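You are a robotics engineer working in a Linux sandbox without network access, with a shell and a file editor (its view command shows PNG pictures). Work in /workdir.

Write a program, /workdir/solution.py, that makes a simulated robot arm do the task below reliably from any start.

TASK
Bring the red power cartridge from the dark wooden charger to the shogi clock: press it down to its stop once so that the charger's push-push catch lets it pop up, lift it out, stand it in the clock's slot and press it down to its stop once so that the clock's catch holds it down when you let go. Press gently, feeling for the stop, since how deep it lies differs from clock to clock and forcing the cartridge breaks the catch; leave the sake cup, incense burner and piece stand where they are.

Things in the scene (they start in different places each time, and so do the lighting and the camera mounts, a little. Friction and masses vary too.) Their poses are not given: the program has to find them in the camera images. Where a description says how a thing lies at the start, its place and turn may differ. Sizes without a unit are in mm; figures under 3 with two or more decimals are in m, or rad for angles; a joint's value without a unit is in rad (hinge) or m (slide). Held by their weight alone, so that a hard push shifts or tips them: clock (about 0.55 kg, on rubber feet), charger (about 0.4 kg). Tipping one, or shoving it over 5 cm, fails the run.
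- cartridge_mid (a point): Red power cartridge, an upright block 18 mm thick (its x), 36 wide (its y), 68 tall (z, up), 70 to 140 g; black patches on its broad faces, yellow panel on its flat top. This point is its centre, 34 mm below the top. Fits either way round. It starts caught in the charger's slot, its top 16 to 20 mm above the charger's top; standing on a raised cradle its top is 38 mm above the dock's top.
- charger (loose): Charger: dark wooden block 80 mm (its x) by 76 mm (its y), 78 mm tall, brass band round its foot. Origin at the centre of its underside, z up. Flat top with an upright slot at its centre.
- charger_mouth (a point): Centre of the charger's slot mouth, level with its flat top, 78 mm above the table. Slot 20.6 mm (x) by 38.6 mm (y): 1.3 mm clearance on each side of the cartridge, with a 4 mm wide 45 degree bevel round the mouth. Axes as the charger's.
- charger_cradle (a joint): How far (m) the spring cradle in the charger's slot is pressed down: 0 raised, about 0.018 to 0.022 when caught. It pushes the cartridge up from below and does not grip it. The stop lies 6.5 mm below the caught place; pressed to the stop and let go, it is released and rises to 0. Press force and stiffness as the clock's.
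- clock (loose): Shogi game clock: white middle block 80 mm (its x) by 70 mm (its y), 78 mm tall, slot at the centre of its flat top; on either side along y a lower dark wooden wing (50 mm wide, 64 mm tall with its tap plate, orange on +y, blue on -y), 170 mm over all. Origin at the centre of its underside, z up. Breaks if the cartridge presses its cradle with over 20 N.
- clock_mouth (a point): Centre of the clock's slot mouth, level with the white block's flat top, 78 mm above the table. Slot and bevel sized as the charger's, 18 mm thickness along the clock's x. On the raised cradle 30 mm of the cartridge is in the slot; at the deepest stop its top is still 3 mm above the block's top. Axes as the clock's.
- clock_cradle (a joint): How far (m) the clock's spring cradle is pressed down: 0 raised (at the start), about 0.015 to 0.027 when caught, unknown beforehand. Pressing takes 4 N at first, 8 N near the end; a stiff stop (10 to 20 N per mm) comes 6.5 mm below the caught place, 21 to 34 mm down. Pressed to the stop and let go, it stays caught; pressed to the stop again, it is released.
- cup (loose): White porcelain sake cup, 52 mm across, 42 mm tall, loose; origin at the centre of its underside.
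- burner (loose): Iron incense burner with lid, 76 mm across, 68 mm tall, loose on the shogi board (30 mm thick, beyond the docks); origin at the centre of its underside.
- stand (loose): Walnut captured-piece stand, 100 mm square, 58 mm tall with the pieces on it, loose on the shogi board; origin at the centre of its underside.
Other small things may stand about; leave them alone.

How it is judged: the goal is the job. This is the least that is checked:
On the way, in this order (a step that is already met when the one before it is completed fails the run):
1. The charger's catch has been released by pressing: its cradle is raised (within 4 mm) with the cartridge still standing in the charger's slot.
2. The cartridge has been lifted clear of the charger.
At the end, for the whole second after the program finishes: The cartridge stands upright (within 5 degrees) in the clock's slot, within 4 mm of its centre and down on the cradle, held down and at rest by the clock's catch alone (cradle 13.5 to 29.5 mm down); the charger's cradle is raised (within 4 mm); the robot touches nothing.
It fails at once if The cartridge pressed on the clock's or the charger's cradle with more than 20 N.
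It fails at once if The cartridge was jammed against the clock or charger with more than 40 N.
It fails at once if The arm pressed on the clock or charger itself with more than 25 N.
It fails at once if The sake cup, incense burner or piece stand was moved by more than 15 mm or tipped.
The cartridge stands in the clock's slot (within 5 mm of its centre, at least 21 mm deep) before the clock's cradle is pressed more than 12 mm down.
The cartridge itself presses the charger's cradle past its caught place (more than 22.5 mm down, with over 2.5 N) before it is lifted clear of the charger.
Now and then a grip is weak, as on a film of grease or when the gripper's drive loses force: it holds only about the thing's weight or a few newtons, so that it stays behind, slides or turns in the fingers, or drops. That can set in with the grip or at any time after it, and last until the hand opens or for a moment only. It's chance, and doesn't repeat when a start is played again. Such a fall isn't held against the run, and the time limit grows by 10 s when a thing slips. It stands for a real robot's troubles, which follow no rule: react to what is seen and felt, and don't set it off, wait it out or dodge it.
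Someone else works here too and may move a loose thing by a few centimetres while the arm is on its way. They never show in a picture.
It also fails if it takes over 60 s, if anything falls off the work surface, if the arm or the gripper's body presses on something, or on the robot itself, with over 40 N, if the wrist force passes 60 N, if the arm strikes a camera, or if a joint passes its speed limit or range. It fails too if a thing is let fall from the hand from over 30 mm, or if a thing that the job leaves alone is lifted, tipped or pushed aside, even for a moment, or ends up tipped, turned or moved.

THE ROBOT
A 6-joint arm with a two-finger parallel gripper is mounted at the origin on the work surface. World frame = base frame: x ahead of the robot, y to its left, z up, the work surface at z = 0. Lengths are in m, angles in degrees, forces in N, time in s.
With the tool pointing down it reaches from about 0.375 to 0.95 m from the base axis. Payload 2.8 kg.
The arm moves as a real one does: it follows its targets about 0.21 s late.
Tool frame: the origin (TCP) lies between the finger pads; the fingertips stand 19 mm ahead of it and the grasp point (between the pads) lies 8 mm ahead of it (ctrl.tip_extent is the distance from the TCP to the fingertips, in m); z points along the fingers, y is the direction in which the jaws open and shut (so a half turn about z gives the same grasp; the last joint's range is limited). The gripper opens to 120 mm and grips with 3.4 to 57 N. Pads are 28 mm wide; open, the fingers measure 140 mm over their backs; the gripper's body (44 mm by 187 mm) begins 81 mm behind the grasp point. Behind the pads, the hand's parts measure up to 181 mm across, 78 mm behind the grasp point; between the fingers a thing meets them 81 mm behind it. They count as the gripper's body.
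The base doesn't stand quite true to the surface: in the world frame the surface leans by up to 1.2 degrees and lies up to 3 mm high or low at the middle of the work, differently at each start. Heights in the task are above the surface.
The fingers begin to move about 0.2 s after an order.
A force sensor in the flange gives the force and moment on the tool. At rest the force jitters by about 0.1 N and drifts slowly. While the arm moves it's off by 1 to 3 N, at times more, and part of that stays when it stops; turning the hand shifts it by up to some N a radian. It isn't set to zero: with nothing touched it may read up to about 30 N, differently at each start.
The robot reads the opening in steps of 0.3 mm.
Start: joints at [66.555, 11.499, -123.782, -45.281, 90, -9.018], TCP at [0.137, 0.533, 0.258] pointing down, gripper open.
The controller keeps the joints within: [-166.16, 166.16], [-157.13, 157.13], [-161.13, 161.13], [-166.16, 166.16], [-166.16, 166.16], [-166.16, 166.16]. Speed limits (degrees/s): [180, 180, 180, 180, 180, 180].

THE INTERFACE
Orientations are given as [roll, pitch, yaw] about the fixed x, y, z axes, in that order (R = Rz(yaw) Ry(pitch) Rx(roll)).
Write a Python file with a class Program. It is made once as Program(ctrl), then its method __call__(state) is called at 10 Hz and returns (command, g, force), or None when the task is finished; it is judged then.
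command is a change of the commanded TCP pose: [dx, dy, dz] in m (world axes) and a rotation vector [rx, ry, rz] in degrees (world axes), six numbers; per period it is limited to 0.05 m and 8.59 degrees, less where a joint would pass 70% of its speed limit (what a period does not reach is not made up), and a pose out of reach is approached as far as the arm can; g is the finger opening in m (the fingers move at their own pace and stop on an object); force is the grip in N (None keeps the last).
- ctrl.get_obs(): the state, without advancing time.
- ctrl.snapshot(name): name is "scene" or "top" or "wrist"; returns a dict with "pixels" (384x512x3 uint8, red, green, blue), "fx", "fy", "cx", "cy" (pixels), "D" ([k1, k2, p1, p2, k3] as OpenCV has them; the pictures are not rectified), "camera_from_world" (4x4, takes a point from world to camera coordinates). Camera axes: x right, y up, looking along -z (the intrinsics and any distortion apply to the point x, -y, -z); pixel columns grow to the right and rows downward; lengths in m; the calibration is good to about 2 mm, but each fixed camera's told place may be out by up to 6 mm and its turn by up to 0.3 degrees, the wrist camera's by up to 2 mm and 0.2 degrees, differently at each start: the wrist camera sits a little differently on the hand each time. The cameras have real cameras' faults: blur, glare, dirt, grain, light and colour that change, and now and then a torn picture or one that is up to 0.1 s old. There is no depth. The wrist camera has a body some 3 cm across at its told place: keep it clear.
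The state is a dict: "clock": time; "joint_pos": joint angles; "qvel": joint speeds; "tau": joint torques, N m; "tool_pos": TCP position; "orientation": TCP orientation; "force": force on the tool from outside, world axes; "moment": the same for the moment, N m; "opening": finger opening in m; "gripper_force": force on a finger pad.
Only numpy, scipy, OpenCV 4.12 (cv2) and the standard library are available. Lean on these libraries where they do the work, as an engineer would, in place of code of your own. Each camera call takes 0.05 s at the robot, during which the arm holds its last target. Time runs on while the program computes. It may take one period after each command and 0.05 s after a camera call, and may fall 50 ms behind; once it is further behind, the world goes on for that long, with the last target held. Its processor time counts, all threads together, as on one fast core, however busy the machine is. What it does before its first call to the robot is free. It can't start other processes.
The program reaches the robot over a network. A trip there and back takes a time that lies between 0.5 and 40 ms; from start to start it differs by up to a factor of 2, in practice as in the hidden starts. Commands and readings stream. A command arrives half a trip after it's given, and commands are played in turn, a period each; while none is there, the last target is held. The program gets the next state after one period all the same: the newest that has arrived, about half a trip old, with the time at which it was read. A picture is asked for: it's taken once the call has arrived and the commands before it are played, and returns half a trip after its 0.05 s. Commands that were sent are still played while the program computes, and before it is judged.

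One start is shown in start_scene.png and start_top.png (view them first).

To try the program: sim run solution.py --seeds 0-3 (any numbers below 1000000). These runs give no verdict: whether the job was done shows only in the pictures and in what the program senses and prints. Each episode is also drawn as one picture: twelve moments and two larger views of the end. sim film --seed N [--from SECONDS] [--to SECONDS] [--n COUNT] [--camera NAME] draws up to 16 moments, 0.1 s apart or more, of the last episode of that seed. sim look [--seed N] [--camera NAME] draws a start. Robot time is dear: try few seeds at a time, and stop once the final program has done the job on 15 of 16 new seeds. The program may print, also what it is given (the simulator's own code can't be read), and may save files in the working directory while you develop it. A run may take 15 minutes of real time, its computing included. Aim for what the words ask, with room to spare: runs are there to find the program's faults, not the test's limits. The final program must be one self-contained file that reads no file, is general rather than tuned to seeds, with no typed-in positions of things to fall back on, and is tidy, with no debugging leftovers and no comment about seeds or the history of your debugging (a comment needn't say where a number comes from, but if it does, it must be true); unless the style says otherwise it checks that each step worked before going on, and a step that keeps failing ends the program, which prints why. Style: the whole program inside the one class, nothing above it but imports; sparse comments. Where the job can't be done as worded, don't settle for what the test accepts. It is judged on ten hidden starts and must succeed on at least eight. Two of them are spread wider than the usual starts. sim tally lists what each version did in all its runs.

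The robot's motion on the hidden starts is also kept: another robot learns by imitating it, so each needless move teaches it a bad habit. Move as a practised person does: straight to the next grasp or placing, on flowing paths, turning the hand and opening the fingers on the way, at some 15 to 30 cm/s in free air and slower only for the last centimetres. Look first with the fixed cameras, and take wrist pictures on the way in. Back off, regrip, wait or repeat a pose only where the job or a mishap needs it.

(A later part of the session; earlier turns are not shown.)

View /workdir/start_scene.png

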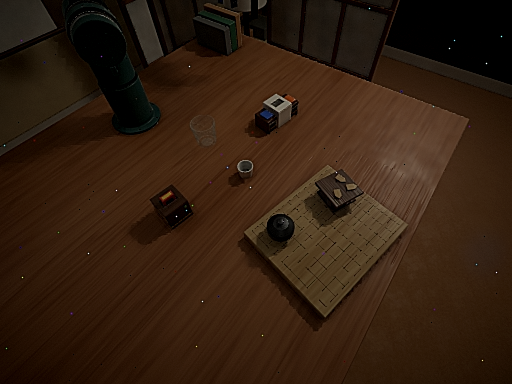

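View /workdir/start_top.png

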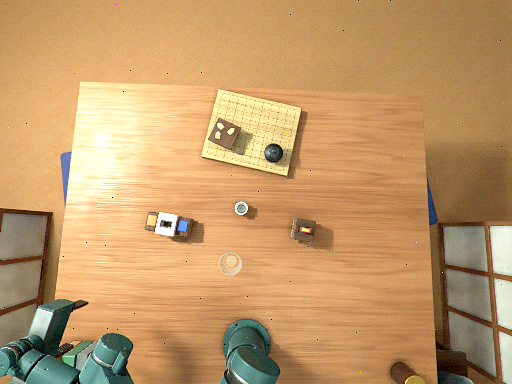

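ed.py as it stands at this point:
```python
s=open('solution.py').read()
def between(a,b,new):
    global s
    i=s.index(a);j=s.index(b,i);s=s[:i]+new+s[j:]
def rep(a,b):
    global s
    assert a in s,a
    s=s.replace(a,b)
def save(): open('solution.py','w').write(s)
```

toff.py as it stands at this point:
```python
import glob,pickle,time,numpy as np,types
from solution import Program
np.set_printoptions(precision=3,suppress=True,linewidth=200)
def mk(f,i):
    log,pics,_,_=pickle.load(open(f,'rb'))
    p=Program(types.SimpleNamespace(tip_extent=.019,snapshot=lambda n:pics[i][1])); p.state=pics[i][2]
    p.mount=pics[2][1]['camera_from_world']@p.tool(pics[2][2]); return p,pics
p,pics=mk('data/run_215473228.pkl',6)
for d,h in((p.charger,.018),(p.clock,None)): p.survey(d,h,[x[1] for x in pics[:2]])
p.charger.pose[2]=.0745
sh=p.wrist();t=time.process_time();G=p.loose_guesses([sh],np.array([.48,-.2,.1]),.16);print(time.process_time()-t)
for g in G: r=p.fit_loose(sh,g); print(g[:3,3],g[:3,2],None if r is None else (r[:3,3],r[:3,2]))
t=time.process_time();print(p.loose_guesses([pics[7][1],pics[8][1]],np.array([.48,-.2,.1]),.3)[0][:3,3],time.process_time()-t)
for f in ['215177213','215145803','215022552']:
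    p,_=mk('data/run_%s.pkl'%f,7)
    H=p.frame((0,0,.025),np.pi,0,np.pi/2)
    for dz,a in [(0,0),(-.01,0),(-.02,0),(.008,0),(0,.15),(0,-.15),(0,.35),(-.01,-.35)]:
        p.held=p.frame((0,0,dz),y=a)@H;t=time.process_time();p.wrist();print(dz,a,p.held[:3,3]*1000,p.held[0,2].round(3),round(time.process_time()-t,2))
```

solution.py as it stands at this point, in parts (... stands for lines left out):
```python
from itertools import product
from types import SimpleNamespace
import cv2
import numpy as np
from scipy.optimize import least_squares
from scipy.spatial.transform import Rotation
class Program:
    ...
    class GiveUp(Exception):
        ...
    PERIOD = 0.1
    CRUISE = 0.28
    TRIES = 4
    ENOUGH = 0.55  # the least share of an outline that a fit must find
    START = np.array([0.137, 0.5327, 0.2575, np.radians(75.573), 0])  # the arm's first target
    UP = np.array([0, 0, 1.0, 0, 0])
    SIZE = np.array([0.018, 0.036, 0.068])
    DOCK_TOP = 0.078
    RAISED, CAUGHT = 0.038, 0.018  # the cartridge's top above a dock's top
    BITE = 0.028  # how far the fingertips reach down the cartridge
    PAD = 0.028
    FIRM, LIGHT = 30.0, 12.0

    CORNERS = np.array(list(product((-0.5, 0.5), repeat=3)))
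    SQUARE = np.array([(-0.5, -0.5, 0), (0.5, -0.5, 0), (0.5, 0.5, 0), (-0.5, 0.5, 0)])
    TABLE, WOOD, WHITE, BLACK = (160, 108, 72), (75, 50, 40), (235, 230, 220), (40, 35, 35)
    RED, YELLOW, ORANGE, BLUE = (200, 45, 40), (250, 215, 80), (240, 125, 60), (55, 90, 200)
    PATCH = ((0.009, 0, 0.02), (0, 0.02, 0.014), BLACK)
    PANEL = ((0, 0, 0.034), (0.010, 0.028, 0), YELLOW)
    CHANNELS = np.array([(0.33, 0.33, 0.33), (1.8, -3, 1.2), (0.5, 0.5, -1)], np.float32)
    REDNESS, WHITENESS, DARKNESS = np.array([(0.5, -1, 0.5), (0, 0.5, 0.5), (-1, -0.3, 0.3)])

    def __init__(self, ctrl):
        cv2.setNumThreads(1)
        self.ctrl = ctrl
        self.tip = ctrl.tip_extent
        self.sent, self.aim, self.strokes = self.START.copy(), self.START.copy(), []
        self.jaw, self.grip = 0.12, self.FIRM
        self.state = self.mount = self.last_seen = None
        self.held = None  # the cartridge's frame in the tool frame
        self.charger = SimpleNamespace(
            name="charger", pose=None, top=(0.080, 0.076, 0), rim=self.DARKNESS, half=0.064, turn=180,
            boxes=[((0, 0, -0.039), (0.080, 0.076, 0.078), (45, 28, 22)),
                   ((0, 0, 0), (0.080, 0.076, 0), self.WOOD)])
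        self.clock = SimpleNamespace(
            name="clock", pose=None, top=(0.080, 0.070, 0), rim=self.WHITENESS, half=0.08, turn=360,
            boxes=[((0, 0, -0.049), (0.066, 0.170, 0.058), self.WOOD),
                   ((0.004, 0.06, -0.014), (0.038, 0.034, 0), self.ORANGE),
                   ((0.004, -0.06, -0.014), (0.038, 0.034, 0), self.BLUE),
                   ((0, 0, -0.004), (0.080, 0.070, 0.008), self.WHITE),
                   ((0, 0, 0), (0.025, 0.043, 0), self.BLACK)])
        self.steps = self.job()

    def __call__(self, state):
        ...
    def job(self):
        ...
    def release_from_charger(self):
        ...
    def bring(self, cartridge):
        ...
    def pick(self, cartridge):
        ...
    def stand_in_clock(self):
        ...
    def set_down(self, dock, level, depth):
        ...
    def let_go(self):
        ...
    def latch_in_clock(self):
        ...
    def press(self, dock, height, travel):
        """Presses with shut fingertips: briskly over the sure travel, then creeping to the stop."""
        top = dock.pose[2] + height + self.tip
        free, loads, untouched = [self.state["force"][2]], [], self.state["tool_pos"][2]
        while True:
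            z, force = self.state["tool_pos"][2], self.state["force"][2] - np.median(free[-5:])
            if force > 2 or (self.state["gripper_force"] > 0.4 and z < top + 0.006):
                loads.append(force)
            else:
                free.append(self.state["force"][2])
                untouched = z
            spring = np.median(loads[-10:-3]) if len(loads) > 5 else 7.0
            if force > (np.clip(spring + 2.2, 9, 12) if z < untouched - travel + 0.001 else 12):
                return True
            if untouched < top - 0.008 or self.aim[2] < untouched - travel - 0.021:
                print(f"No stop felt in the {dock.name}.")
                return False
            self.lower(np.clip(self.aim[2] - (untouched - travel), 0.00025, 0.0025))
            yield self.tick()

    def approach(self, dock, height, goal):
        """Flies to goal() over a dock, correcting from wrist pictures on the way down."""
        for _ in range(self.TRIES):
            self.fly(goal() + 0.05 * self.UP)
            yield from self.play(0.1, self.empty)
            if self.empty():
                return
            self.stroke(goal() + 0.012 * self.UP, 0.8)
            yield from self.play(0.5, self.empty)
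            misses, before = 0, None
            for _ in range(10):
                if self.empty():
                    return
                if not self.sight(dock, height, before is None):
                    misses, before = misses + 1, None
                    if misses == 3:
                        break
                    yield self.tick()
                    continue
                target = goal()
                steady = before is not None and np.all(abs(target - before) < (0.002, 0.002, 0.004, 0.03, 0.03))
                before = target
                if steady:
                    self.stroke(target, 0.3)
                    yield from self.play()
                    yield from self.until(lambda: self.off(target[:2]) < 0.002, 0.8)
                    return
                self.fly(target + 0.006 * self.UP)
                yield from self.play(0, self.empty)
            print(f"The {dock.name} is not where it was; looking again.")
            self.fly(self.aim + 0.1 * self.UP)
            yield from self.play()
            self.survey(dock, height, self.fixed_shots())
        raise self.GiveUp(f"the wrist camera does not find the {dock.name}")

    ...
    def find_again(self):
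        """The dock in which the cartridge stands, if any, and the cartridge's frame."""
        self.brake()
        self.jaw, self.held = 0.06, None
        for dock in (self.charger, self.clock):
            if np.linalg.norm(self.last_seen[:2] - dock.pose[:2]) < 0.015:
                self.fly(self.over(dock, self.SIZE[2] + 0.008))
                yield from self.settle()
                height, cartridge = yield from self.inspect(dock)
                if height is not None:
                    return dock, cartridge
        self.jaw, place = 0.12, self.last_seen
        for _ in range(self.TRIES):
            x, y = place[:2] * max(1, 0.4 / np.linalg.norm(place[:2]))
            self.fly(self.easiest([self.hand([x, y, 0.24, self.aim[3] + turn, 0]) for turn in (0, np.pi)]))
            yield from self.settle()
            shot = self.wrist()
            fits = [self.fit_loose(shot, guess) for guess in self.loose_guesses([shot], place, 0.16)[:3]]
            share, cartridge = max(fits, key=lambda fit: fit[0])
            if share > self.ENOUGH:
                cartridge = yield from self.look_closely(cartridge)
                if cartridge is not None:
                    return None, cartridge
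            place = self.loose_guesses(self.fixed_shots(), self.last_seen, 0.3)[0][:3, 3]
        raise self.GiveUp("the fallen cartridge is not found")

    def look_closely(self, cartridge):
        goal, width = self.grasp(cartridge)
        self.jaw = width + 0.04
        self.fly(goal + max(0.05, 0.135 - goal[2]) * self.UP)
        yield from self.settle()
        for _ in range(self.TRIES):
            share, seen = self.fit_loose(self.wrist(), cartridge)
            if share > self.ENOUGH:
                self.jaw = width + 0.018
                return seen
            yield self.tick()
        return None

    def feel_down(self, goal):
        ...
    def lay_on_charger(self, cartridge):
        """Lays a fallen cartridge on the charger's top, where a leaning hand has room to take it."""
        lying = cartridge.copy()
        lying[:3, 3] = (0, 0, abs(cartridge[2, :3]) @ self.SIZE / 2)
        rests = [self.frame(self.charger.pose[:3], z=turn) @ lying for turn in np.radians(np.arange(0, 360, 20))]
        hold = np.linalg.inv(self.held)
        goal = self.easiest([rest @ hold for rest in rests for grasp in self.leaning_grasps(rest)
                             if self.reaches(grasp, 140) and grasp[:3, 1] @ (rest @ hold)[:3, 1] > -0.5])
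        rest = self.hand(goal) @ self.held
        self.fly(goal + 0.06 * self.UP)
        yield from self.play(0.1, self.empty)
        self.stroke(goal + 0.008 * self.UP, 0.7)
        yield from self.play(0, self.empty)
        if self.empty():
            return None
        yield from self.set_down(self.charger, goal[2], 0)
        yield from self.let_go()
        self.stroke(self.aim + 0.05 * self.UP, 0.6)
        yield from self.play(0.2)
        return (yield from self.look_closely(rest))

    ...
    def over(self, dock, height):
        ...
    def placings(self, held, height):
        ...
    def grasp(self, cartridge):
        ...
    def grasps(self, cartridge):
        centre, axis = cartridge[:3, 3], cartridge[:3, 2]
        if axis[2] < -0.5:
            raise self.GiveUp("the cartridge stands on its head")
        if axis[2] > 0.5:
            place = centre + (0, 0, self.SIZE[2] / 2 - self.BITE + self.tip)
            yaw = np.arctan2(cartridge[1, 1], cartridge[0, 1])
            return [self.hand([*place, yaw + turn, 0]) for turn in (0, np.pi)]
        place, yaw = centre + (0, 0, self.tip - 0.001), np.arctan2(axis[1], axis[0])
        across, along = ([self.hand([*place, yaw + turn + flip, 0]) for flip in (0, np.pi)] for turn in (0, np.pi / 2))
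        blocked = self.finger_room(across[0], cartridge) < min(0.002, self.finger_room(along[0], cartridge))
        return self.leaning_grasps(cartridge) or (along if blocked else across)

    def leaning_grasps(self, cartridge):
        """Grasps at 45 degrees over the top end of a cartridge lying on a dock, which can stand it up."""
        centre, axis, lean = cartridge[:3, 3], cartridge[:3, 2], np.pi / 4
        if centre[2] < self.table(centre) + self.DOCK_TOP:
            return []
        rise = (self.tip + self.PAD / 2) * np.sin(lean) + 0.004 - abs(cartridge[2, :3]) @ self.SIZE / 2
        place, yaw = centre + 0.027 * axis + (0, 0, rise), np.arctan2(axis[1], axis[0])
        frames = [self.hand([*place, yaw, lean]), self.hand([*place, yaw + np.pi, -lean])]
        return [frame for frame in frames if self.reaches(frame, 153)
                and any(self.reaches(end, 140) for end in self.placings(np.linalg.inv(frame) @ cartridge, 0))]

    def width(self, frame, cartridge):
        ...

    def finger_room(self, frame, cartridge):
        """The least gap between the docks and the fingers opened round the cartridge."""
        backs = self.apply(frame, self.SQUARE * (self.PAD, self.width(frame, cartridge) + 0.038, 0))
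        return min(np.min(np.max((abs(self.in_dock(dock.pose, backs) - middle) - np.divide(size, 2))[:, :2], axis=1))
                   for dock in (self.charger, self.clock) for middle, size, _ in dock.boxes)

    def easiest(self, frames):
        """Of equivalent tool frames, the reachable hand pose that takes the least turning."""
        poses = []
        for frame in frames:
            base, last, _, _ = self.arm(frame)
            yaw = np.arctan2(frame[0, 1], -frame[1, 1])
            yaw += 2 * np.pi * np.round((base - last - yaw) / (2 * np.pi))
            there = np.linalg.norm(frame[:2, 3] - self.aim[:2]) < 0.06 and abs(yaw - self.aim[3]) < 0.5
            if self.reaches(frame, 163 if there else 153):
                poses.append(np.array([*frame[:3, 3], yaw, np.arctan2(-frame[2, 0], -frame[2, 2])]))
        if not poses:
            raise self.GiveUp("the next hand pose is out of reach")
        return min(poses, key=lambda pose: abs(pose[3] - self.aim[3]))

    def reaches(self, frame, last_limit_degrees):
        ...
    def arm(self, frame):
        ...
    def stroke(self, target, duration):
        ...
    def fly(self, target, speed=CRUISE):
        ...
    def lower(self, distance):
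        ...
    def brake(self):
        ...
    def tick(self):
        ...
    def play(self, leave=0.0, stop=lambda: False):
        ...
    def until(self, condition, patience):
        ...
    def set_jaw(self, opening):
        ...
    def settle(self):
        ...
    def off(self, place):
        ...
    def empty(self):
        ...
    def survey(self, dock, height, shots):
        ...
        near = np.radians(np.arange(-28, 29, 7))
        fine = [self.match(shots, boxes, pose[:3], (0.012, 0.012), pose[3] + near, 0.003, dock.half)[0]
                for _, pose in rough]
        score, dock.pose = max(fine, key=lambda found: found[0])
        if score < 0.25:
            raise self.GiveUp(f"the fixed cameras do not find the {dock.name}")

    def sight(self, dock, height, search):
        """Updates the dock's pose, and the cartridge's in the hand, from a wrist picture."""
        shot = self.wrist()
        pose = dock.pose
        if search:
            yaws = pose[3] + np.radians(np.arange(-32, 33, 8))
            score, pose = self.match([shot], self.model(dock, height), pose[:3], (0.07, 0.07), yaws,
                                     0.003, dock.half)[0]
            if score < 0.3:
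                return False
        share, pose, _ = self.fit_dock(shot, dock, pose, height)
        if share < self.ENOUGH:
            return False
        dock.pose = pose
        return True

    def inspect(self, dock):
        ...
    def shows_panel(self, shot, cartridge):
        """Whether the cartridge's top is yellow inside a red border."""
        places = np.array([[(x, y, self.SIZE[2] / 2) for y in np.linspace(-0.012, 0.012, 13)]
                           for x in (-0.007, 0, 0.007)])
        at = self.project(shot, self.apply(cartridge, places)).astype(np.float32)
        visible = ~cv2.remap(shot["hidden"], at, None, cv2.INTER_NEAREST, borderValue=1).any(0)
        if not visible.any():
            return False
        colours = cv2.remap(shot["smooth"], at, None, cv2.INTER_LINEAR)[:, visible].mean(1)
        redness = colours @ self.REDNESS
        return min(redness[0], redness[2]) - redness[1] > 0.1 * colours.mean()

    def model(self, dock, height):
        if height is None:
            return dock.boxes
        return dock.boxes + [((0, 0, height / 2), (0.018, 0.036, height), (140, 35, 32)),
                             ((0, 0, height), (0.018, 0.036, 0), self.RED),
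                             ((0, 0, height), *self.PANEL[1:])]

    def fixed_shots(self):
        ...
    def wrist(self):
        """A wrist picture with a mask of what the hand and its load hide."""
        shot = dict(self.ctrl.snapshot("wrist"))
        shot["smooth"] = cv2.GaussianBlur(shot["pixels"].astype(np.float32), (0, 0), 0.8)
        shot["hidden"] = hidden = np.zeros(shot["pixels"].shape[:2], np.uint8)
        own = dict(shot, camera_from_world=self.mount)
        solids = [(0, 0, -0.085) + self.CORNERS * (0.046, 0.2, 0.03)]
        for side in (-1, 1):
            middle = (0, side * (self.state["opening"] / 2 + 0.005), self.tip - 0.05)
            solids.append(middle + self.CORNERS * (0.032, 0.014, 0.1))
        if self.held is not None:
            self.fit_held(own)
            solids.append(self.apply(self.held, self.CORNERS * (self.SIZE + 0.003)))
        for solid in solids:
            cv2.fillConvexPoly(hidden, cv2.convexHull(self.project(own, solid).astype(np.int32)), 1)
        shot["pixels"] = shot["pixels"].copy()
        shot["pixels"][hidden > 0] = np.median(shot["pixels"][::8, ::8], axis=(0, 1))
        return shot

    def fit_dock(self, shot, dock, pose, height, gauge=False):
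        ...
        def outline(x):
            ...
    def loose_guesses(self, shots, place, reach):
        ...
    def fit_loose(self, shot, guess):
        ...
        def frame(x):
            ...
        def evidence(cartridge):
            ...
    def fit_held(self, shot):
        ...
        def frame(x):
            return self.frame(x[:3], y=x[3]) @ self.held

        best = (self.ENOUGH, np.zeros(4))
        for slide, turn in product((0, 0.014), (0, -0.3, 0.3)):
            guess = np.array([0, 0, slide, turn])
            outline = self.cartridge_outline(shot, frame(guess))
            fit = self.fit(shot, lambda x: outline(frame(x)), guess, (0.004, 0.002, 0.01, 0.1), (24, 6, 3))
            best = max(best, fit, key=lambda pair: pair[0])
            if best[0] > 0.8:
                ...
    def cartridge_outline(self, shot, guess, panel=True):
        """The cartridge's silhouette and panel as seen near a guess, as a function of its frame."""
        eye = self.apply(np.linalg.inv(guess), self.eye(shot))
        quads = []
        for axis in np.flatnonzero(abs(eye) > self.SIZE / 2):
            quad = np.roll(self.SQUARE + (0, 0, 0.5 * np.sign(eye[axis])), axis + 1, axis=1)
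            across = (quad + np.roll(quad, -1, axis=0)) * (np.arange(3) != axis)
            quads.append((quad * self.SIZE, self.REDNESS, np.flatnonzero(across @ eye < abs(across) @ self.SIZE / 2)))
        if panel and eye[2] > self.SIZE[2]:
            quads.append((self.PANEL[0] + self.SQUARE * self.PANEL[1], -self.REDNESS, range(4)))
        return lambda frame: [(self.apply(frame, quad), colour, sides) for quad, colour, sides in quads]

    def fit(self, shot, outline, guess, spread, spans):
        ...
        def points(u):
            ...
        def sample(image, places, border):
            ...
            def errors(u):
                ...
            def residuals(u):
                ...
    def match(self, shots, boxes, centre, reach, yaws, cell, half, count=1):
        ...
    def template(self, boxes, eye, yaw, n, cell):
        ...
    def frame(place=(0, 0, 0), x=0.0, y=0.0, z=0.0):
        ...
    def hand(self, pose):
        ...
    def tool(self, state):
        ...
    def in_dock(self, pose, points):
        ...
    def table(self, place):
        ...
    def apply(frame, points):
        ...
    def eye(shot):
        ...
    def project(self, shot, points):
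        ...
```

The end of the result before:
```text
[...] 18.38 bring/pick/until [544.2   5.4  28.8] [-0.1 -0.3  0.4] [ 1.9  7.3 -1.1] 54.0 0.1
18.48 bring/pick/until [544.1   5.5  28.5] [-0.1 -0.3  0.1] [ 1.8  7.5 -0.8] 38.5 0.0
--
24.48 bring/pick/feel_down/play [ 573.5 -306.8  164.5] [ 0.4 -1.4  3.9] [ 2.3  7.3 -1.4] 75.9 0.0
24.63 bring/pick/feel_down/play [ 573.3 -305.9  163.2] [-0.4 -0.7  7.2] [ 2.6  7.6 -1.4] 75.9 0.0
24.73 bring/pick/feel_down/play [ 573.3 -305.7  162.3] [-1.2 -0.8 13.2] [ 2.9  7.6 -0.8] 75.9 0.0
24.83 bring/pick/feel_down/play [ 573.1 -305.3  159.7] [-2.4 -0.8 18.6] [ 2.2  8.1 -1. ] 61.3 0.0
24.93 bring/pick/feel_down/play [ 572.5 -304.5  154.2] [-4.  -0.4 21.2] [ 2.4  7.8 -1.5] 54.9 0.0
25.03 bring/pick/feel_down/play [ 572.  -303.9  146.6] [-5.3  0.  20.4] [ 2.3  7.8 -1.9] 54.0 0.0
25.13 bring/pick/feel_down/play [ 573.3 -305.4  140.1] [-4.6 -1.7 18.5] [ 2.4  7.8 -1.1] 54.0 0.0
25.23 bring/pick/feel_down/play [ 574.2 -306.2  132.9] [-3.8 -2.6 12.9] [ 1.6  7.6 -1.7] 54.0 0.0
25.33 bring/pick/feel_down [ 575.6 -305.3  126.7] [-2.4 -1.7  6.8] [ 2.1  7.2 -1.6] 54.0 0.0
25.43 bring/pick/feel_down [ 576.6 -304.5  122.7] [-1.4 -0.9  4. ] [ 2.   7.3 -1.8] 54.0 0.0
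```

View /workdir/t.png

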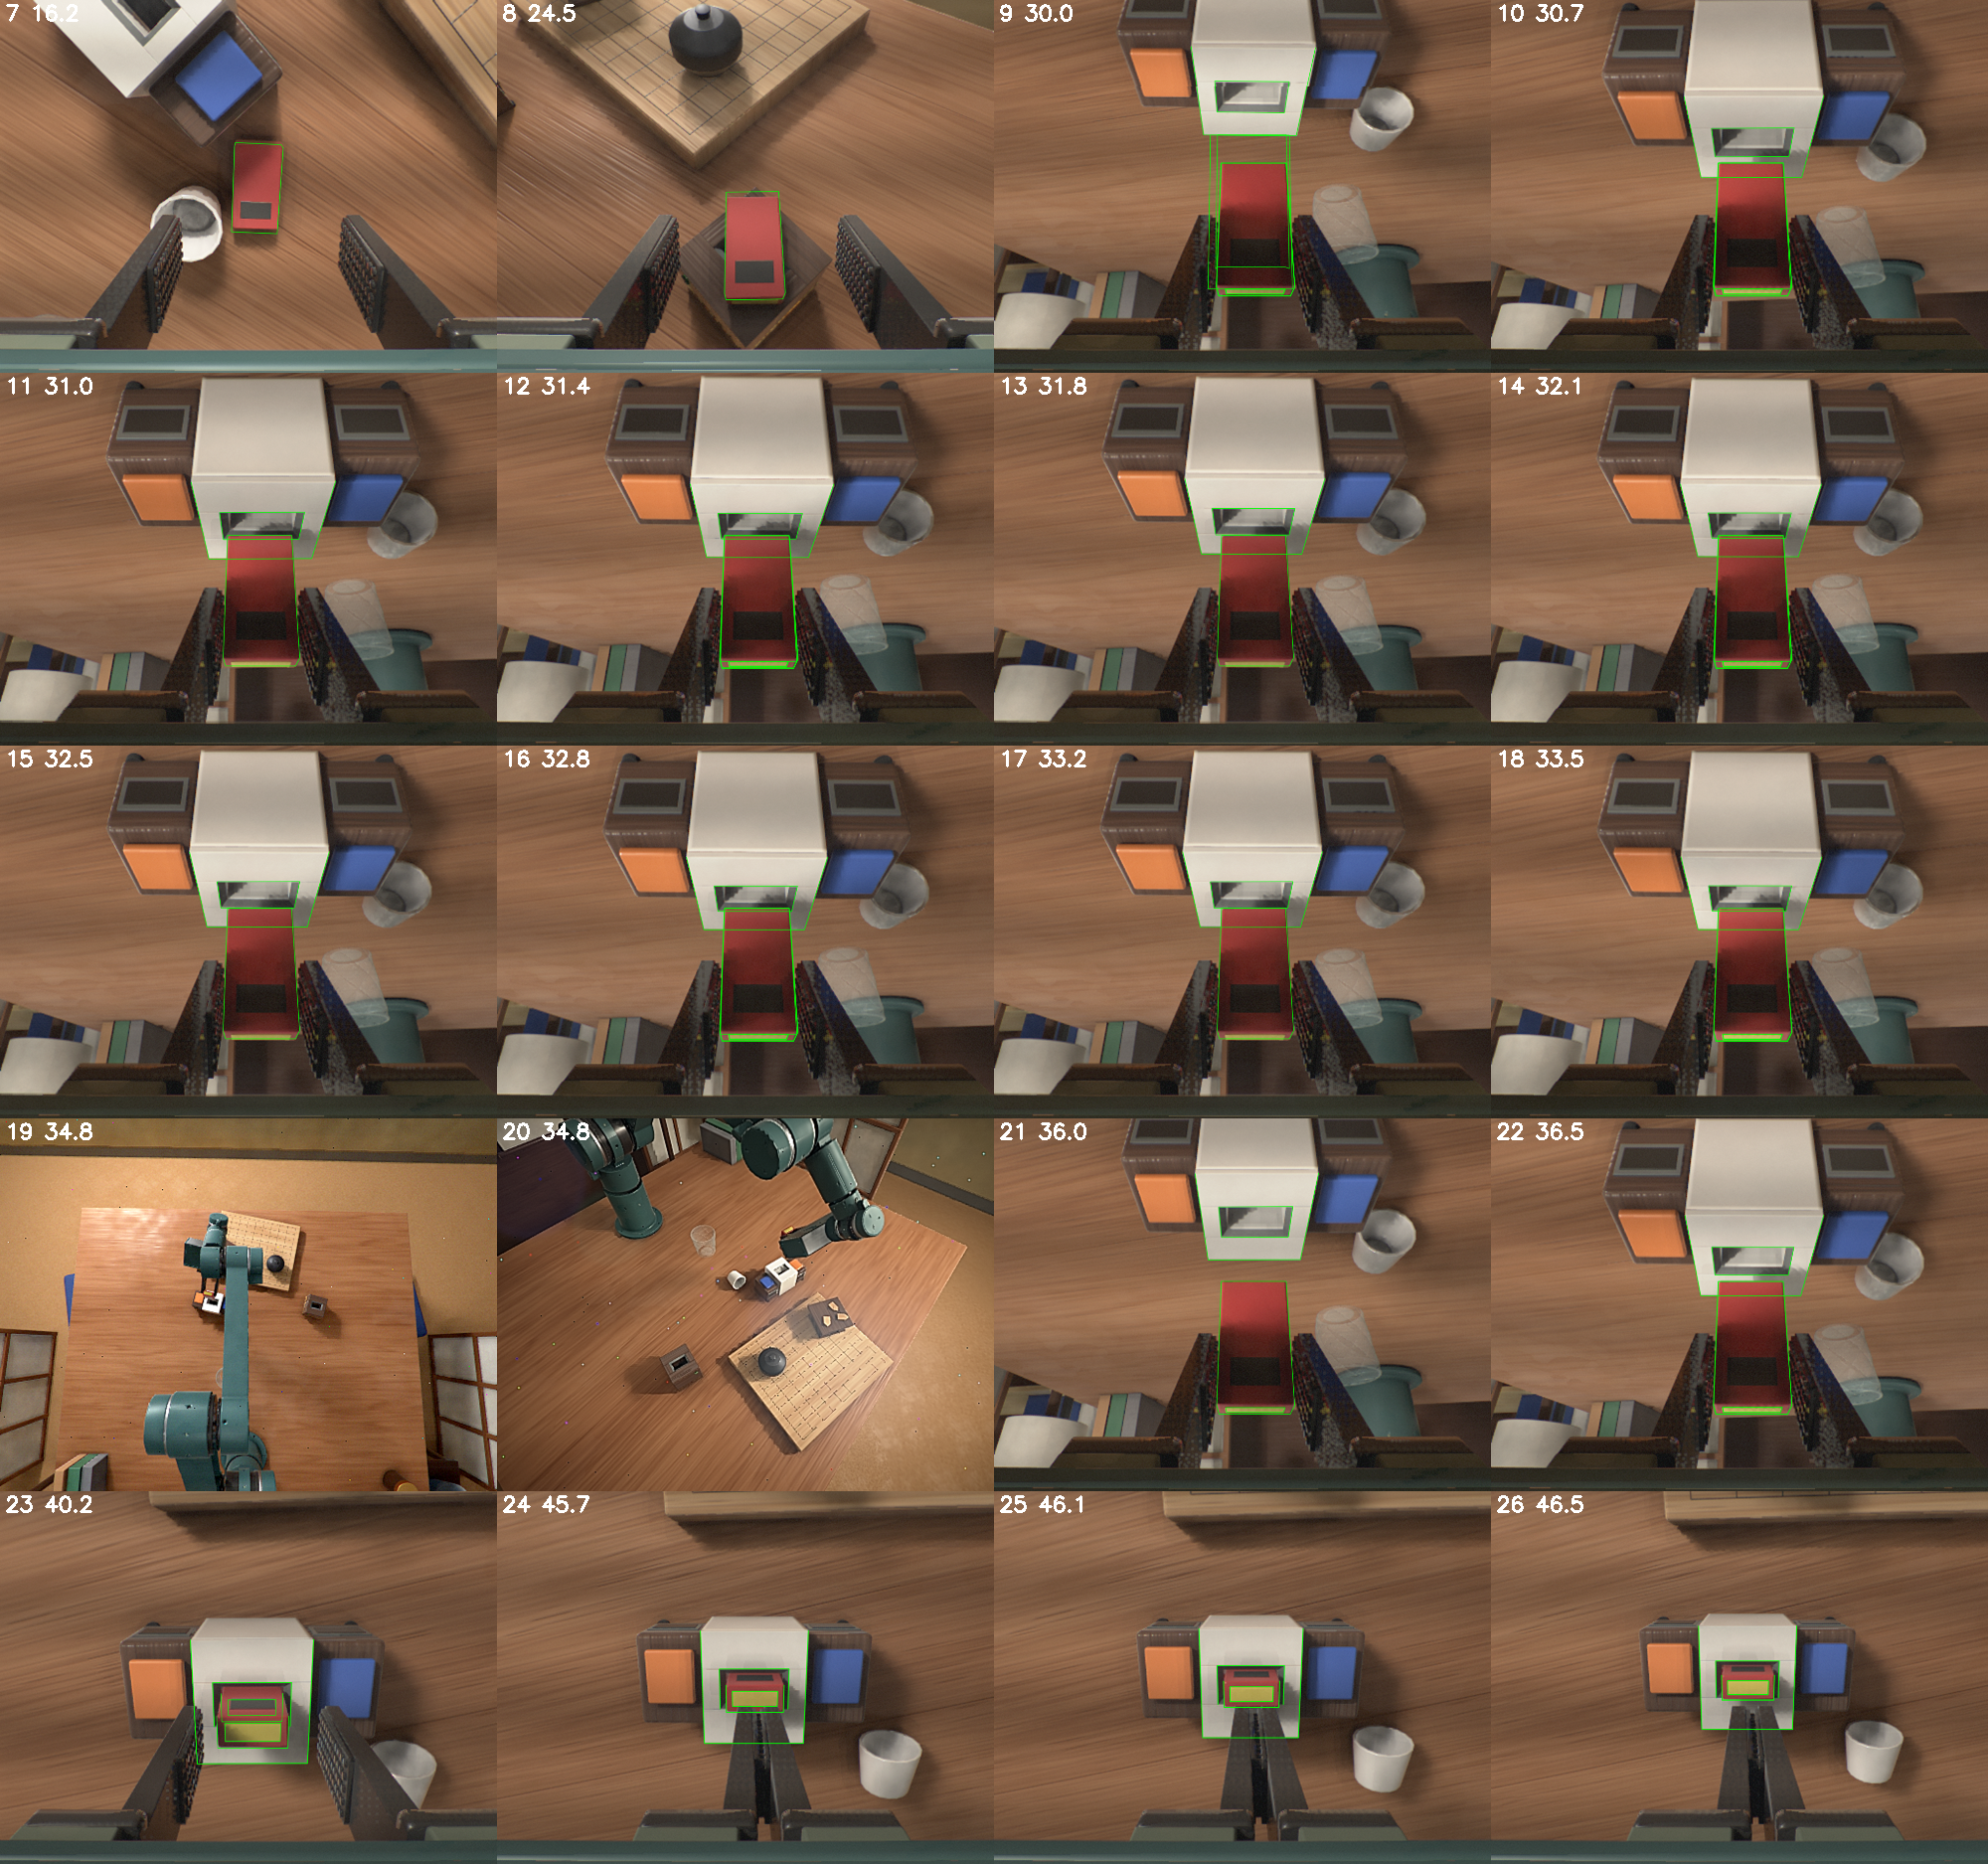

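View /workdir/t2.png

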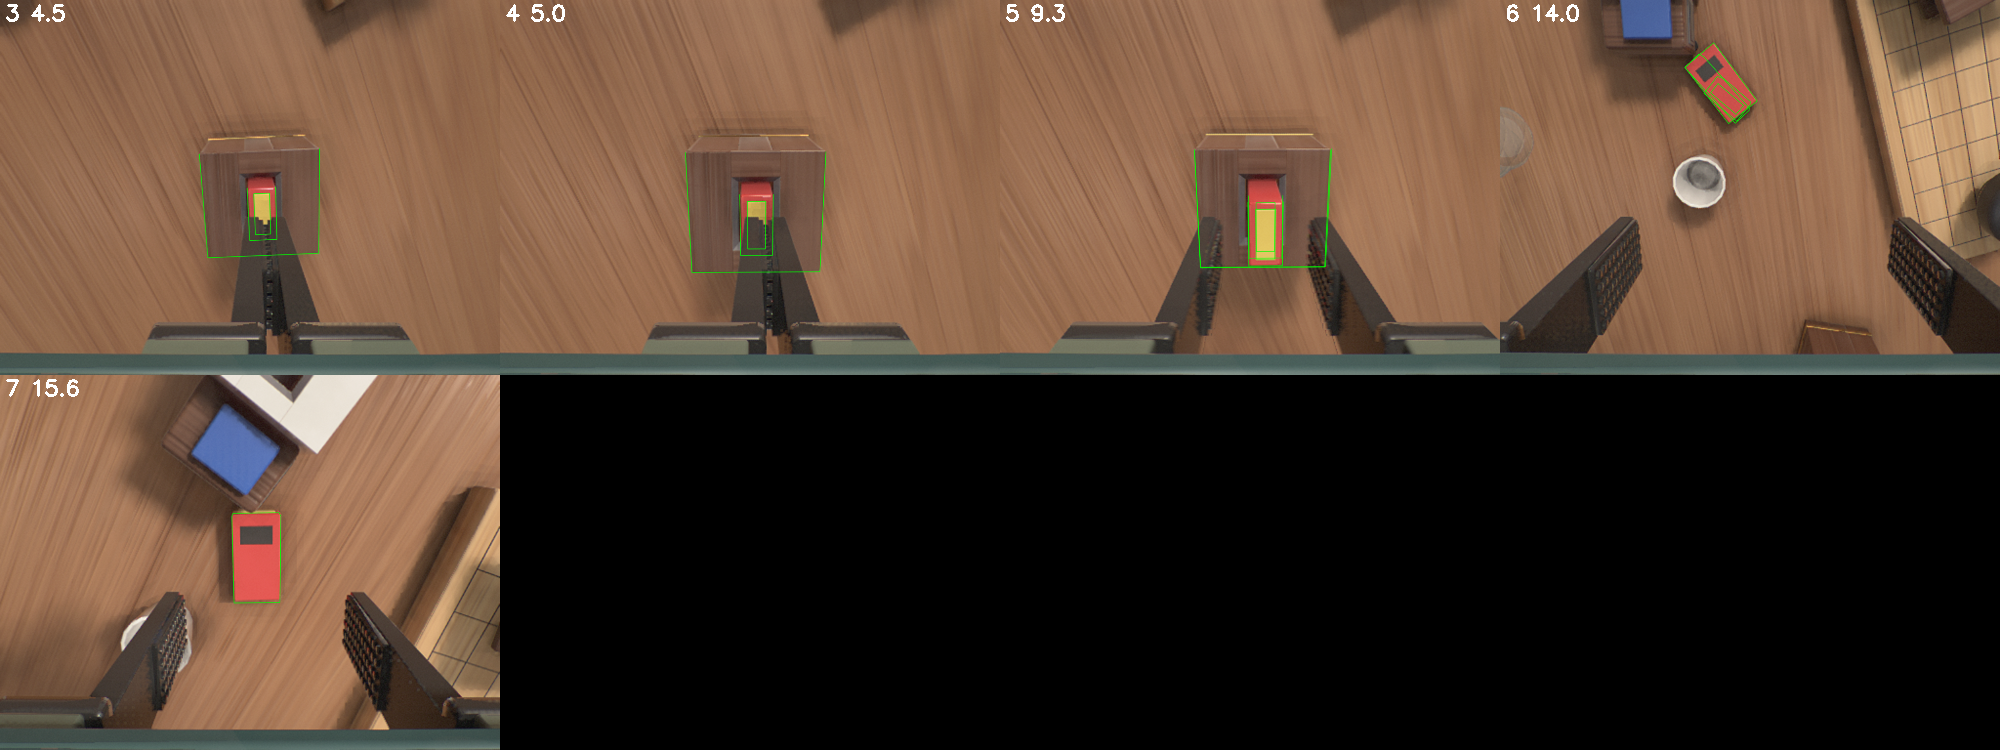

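```bash
cd /workdir; python3 - <<'E'
from ed import *
between("        place, yaw = centre + (0, 0, self.tip - 0.001)","    def leaning_grasps(",'''        return self.leaning_grasps(cartridge) or self.low_grasps(cartridge)

    def low_grasps(self, cartridge):
        """Grasps from straight above on a lying cartridge, where the fingers have room."""
        place, axis = cartridge[:3, 3] + (0, 0, self.tip - 0.001), cartridge[:3, 2]
        yaw = np.arctan2(-axis[1], -axis[0])
        options = [self.hand([*(place + shift * axis), yaw, 0]) for shift in (0, 0.013, -0.013, 0.026, -0.026)]
        options.append(self.hand([*place, yaw + np.pi / 2, 0]))
        best = max(options, key=lambda frame: min(self.finger_room(frame, cartridge), 0.008))
        if self.finger_room(best, cartridge) < 0:
            raise self.GiveUp("the fingers have no room beside the fallen cartridge")
        return [best] if self.reaches(best, 140) else [best @ self.frame(z=np.pi)]

''')
between('        """The least gap between the docks',"    def easiest(",'''        """The least gap between the fingers, opened round the cartridge, and the docks or the cup."""
        reach = self.width(frame, cartridge) / 2 + 0.019
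        tips = self.apply(frame, np.array(list(product(np.linspace(-0.5, 0.5, 5) * self.PAD, (-reach, reach), [0]))))
        gaps = [np.max((abs(self.in_dock(dock.pose, tips) - middle) - np.divide(size, 2))[:, :2], axis=1)
                for dock in (self.charger, self.clock) for middle, size, _ in dock.boxes]
        return np.min(gaps + [np.linalg.norm(tips[:, :2] - cup, axis=1) - 0.026 for cup in self.cups])

''')
rep("            if share > self.ENOUGH:\n                cartridge = yield","            if share > self.ENOUGH:\n                self.note_neighbours(shot, cartridge[:3, 3])\n                cartridge = yield")
rep("    def look_closely(",'''    def note_neighbours(self, shot, place):
        if np.linalg.norm(place[:2] - self.clock.pose[:2]) < 0.17:
            self.sight(shot, self.clock, None, True)
        centre = (*place[:2], self.table(place) + 0.042)
        found = self.match([shot], self.CUP, centre, (0.09, 0.09), (0, np.pi / 4), 0.002, 0.036, 2)
        self.cups = [pose[:2] for score, pose in found
                     if score > 0.4 and np.linalg.norm((pose - self.clock.pose)[:2]) > 0.055]

    def look_closely(''')
rep("def sight(self, dock, height, search):","def sight(self, shot, dock, height, search):")
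rep('''Updates the dock's pose, and the cartridge's in the hand, from a wrist picture."""
        shot = self.wrist()''','''Updates the dock's pose from a wrist picture; tells whether the dock was seen."""''')
rep("self.sight(dock, height, before","self.sight(self.wrist(), dock, height, before")
rep("A wrist picture with a mask of what the hand and its load hide.","A wrist picture with a mask of what the hand and its load hide; updates the load's frame.")
rep("    CHANNELS =","    CUP = [((0, 0, -0.01), (0.044, 0.044, 0.02), WHITE), ((0, 0, 0), (0.034, 0.034, 0), (160, 155, 150))]\n    CHANNELS =")
rep("        self.held = None  #","        self.cups = []\n        self.held = None  #")
rep(" and grasp[:3, 1] @ (rest @ hold)[:3, 1] > -0.5])","])")
rep("self.stroke(goal + 0.008 * self.UP, 0.7)","self.stroke(goal + 0.012 * self.UP, 0.7)")
rep("eye[2] > self.SIZE[2]:","eye[2] > 0.7 * np.linalg.norm(eye):")
rep("if best[0] > 0.8:","if best[0] > 0.75:")
between("        visible = ~cv2.remap(shot","    def model(",'''        hidden = cv2.remap(shot["hidden"], at, None, cv2.INTER_NEAREST, borderValue=1)
        colours = cv2.remap(shot["smooth"], at, None, cv2.INTER_LINEAR)
        redness = np.ma.array(colours @ self.REDNESS, mask=hidden).mean(1)
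        return np.ma.filled(redness[::2].min() - redness[1], 0) > 0.1 * colours.mean()

''')
rep("            self.lower(np.clip(self.aim[2] - (untouched - travel), 0.00025, 0.0025))\n","""            self.lower(np.clip(self.aim[2] - (untouched - travel), 0.00025, 0.0025))
            if loads:  # under load the wrist gives way sideways, which would rub the cartridge on the slot
                self.stroke(self.aim + np.r_[0.15 * (spot - self.state["tool_pos"][:2]), 0, 0, 0], self.PERIOD)
""")
rep("top = dock.pose[2] + height + self.tip\n","top, spot = dock.pose[2] + height + self.tip, self.aim[:2]\n")
save()
E
cat > toff2.py <<'E'
exec(open('toff.py').read().split("p,pics=mk")[0])
for f,pl in [('216695369',(.55,0)),('216659593',(.57,.05)),('215784816',(.45,.1)),('215473228',(.48,-.2))]:
    p,pics=mk('data/run_%s.pkl'%f,6)
    for d,h in((p.charger,.018),(p.clock,None)): p.survey(d,h,[x[1] for x in pics[:2]])
    sh=p.wrist(); s,c=max([p.fit_loose(sh,g) for g in p.loose_guesses([sh],np.r_[pl,0],.16)[:3]],key=lambda f:f[0])
    p.note_neighbours(sh,c[:3,3]); print(c[:3,3],p.cups,p.match([sh],p.CUP,(*c[:2,3],.042),(.13,.13),(0,.78),.002,.036,2))
    g=p.low_grasps(c)[0]; print('   ',g[:3,3],p.finger_room(g,c),p.width(g,c))
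E
python3 toff2.py
```

```text
[0.546 0.007 0.009] [array([0.498, 0.035])] [(np.float64(0.5635061860084534), array([0.498, 0.035, 0.042, 0.   ])), (np.float64(0.3323691487312317), array([0.588, 0.057, 0.042, 0.78 ]))]
    [0.546 0.007 0.027] 0.0018365206337940948 0.06800000000000002
[0.553 0.084 0.009] [array([ 0.517, -0.002]), array([0.503, 0.158])] [(np.float64(0.6356348395347595), array([ 0.517, -0.002,  0.042,  0.   ])), (np.float64(0.47470176219940186), array([0.503, 0.158, 0.042, 0.   ]))]
    [0.553 0.084 0.027] 0.03133115210633029 0.036
[0.376 0.02  0.018] [array([ 0.452, -0.038]), array([0.324, 0.06 ])] [(np.float64(0.6125621199607849), array([ 0.452, -0.038,  0.042,  0.78 ])), (np.float64(0.4612357020378113), array([0.266, 0.058, 0.042, 0.   ]))]
    [0.376 0.02  0.036] 0.009301904774796133 0.018000000000000002
[ 0.492 -0.157  0.009] [] [(np.float64(0.4677092432975769), array([ 0.506, -0.027,  0.042,  0.78 ])), (np.float64(0.3514992594718933), array([ 0.404, -0.119,  0.042,  0.   ]))]
    [ 0.492 -0.157  0.027] 0.09036307137701952 0.03600000000000001
```

```bash
cd /workdir; sed -i 's/if score > 0.4 and/if score > 0.48 and/' solution.py; cat solution.py wrap.txt drop.txt > dev.py; sim run dev.py --seeds 12-13; cat solution.py wrap.txt > dev.py; sim run dev.py --seeds 20-25|grep -v drawn; python3 show.py s 8
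```

```text
seed 12: ran (43.33 s, 0.47 s of it while the program computed)
  peaks (forces smoothed over 0.04 s; joint_speed as a share of its limit): {'wrist_N': 15.5, 'joint_speed': 0.42}
  printed:
    test drop 0.44400000000000006 13.3333
    The cartridge got away; looking for it.
    The cartridge met the slot's rim.
    The cartridge met the slot's rim.
    The cartridge met the slot's rim.
    The cartridge met the slot's rim.
    Stopped: the cartridge does not go into the clock's slot
    run_217351961
seed 13: ran (30.21 s, 0.48 s of it while the program computed)
  peaks (forces smoothed over 0.04 s; joint_speed as a share of its limit): {'wrist_N': 10.07, 'joint_speed': 0.21}; upsets: ['clock was moved 32 mm at 2.2 s']
  printed:
    test drop 0.29100000000000004 12.65
    The cartridge got away; looking for it.
    Done: the clock's catch holds the cartridge.
    run_217334988
seed 12 drawn, picture: /workdir/pics/film_35_12.png
seed 13 drawn, picture: /workdir/pics/film_35_13.png
2 run
seed 20: ran (28.84 s, 0.3 s of it while the program computed)
  peaks (forces smoothed over 0.04 s; joint_speed as a share of its limit): {'wrist_N': 12.21, 'joint_speed': 0.28}; upsets: ['clock was moved 26 mm at 2.5 s']
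  printed:
    Done: the clock's catch holds the cartridge.
    run_217387744
seed 21: ran (25.24 s, 0.3 s of it while the program computed)
  peaks (forces smoothed over 0.04 s; joint_speed as a share of its limit): {'wrist_N': 13.65, 'joint_speed': 0.19}
  printed:
    Done: the clock's catch holds the cartridge.
    run_217384271
seed 22: ran (27.98 s, 0.3 s of it while the program computed)
  peaks (forces smoothed over 0.04 s; joint_speed as a share of its limit): {'wrist_N': 10.05, 'joint_speed': 0.26}
  printed:
    Done: the clock's catch holds the cartridge.
    run_217392212
seed 23: ran (26.84 s, 0.3 s of it while the program computed)
  peaks (forces smoothed over 0.04 s; joint_speed as a share of its limit): {'wrist_N': 14.5, 'joint_speed': 0.19}; upsets: ['clock was moved 27 mm at 11.2 s']
  printed:
    Done: the clock's catch holds the cartridge.
    run_217385154
seed 24: ran (24.84 s, 0.3 s of it while the program computed)
  peaks (forces smoothed over 0.04 s; joint_speed as a share of its limit): {'wrist_N': 10.52, 'joint_speed': 0.21}; upsets: ['clock was moved 35 mm at 1.9 s']
  printed:
    Done: the clock's catch holds the cartridge.
    run_217414130
seed 25: ran (27.04 s, 0.29 s of it while the program computed)
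  peaks (forces smoothed over 0.04 s; joint_speed as a share of its limit): {'wrist_N': 12.74, 'joint_speed': 0.3}
  printed:
    Done: the clock's catch holds the cartridge.
    run_217419366
6 run
== data/run_217334988.pkl
press 3.2s z10.2/-0.1 xy1.8 d7.3 | pick 1.9s z1.1/-2.5 xy2.0 | pick 2.1s z2.4/-2.6 xy2.5 | insert 1.8s z2.2/-0.3 xy2.7 | press 4.1s z10.3/-0.1 xy2.1 d21.8 q6 100 pics 12
== data/run_217351961.pkl
press 3.6s z10.4/-0.3 xy1.3 d7.6 | pick 1.9s z2.1/-1.1 xy1.9 | pick 2.9s z1.2/-2.6 xy1.1 | insert 1.3s z1.3/-0.5 xy0.6 | pick 2.6s z1.0/-2.2 xy2.6 | insert 1.5s z15.3/-1.6 xy4.8 | insert 1.1s z12.1/-1.0 xy6.8 | insert 1.1s z13.7/-0.2 xy7.8 | insert 1.1s z10.2/-0.1 xy6.4 q6 145 pics 19
== data/run_217384271.pkl
press 2.8s z10.7/-0.5 xy3.4 d7.4 | pick 1.9s z1.7/-2.0 xy1.8 | insert 1.8s z1.2/-0.4 xy0.8 | press 6.6s z12.4/-0.2 xy7.7 d26.1 q6 115 pics 10
== data/run_217385154.pkl
press 3.2s z9.9/-0.3 xy2.7 d7.7 | pick 1.9s z1.3/-2.3 xy1.7 | insert 2.0s z1.7/-0.5 xy0.8 | press 7.8s z13.3/-0.1 xy8.4 d28.1 q6 110 pics 10
== data/run_217387744.pkl
press 3.7s z10.7/-0.2 xy1.8 d7.7 | pick 1.9s z2.1/-2.0 xy2.1 | insert 1.8s z5.7/-0.7 xy4.3 | press 7.6s z12.0/-0.2 xy6.1 d28.1 q6 151 pics 10
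== data/run_217392212.pkl
press 4.1s z9.9/-0.3 xy3.6 d7.5 | pick 1.9s z1.8/-1.7 xy2.1 | insert 1.8s z2.4/-0.2 xy1.0 | press 6.2s z10.7/-0.1 xy1.5 d26.9 q6 149 pics 10
== data/run_217414130.pkl
press 2.8s z10.4/-0.1 xy1.7 d7.4 | pick 1.9s z1.1/-2.7 xy2.1 | insert 1.8s z1.3/-0.7 xy1.9 | press 4.7s z11.4/-0.2 xy3.0 d24.0 q6 120 pics 10
== data/run_217419366.pkl
press 2.4s z11.4/-0.2 xy2.4 d6.9 | pick 1.9s z2.0/-2.2 xy1.5 | insert 1.8s z1.9/-0.5 xy0.9 | press 8.5s z12.3/-0.3 xy7.1 d31.2 q6 127 pics 11
```

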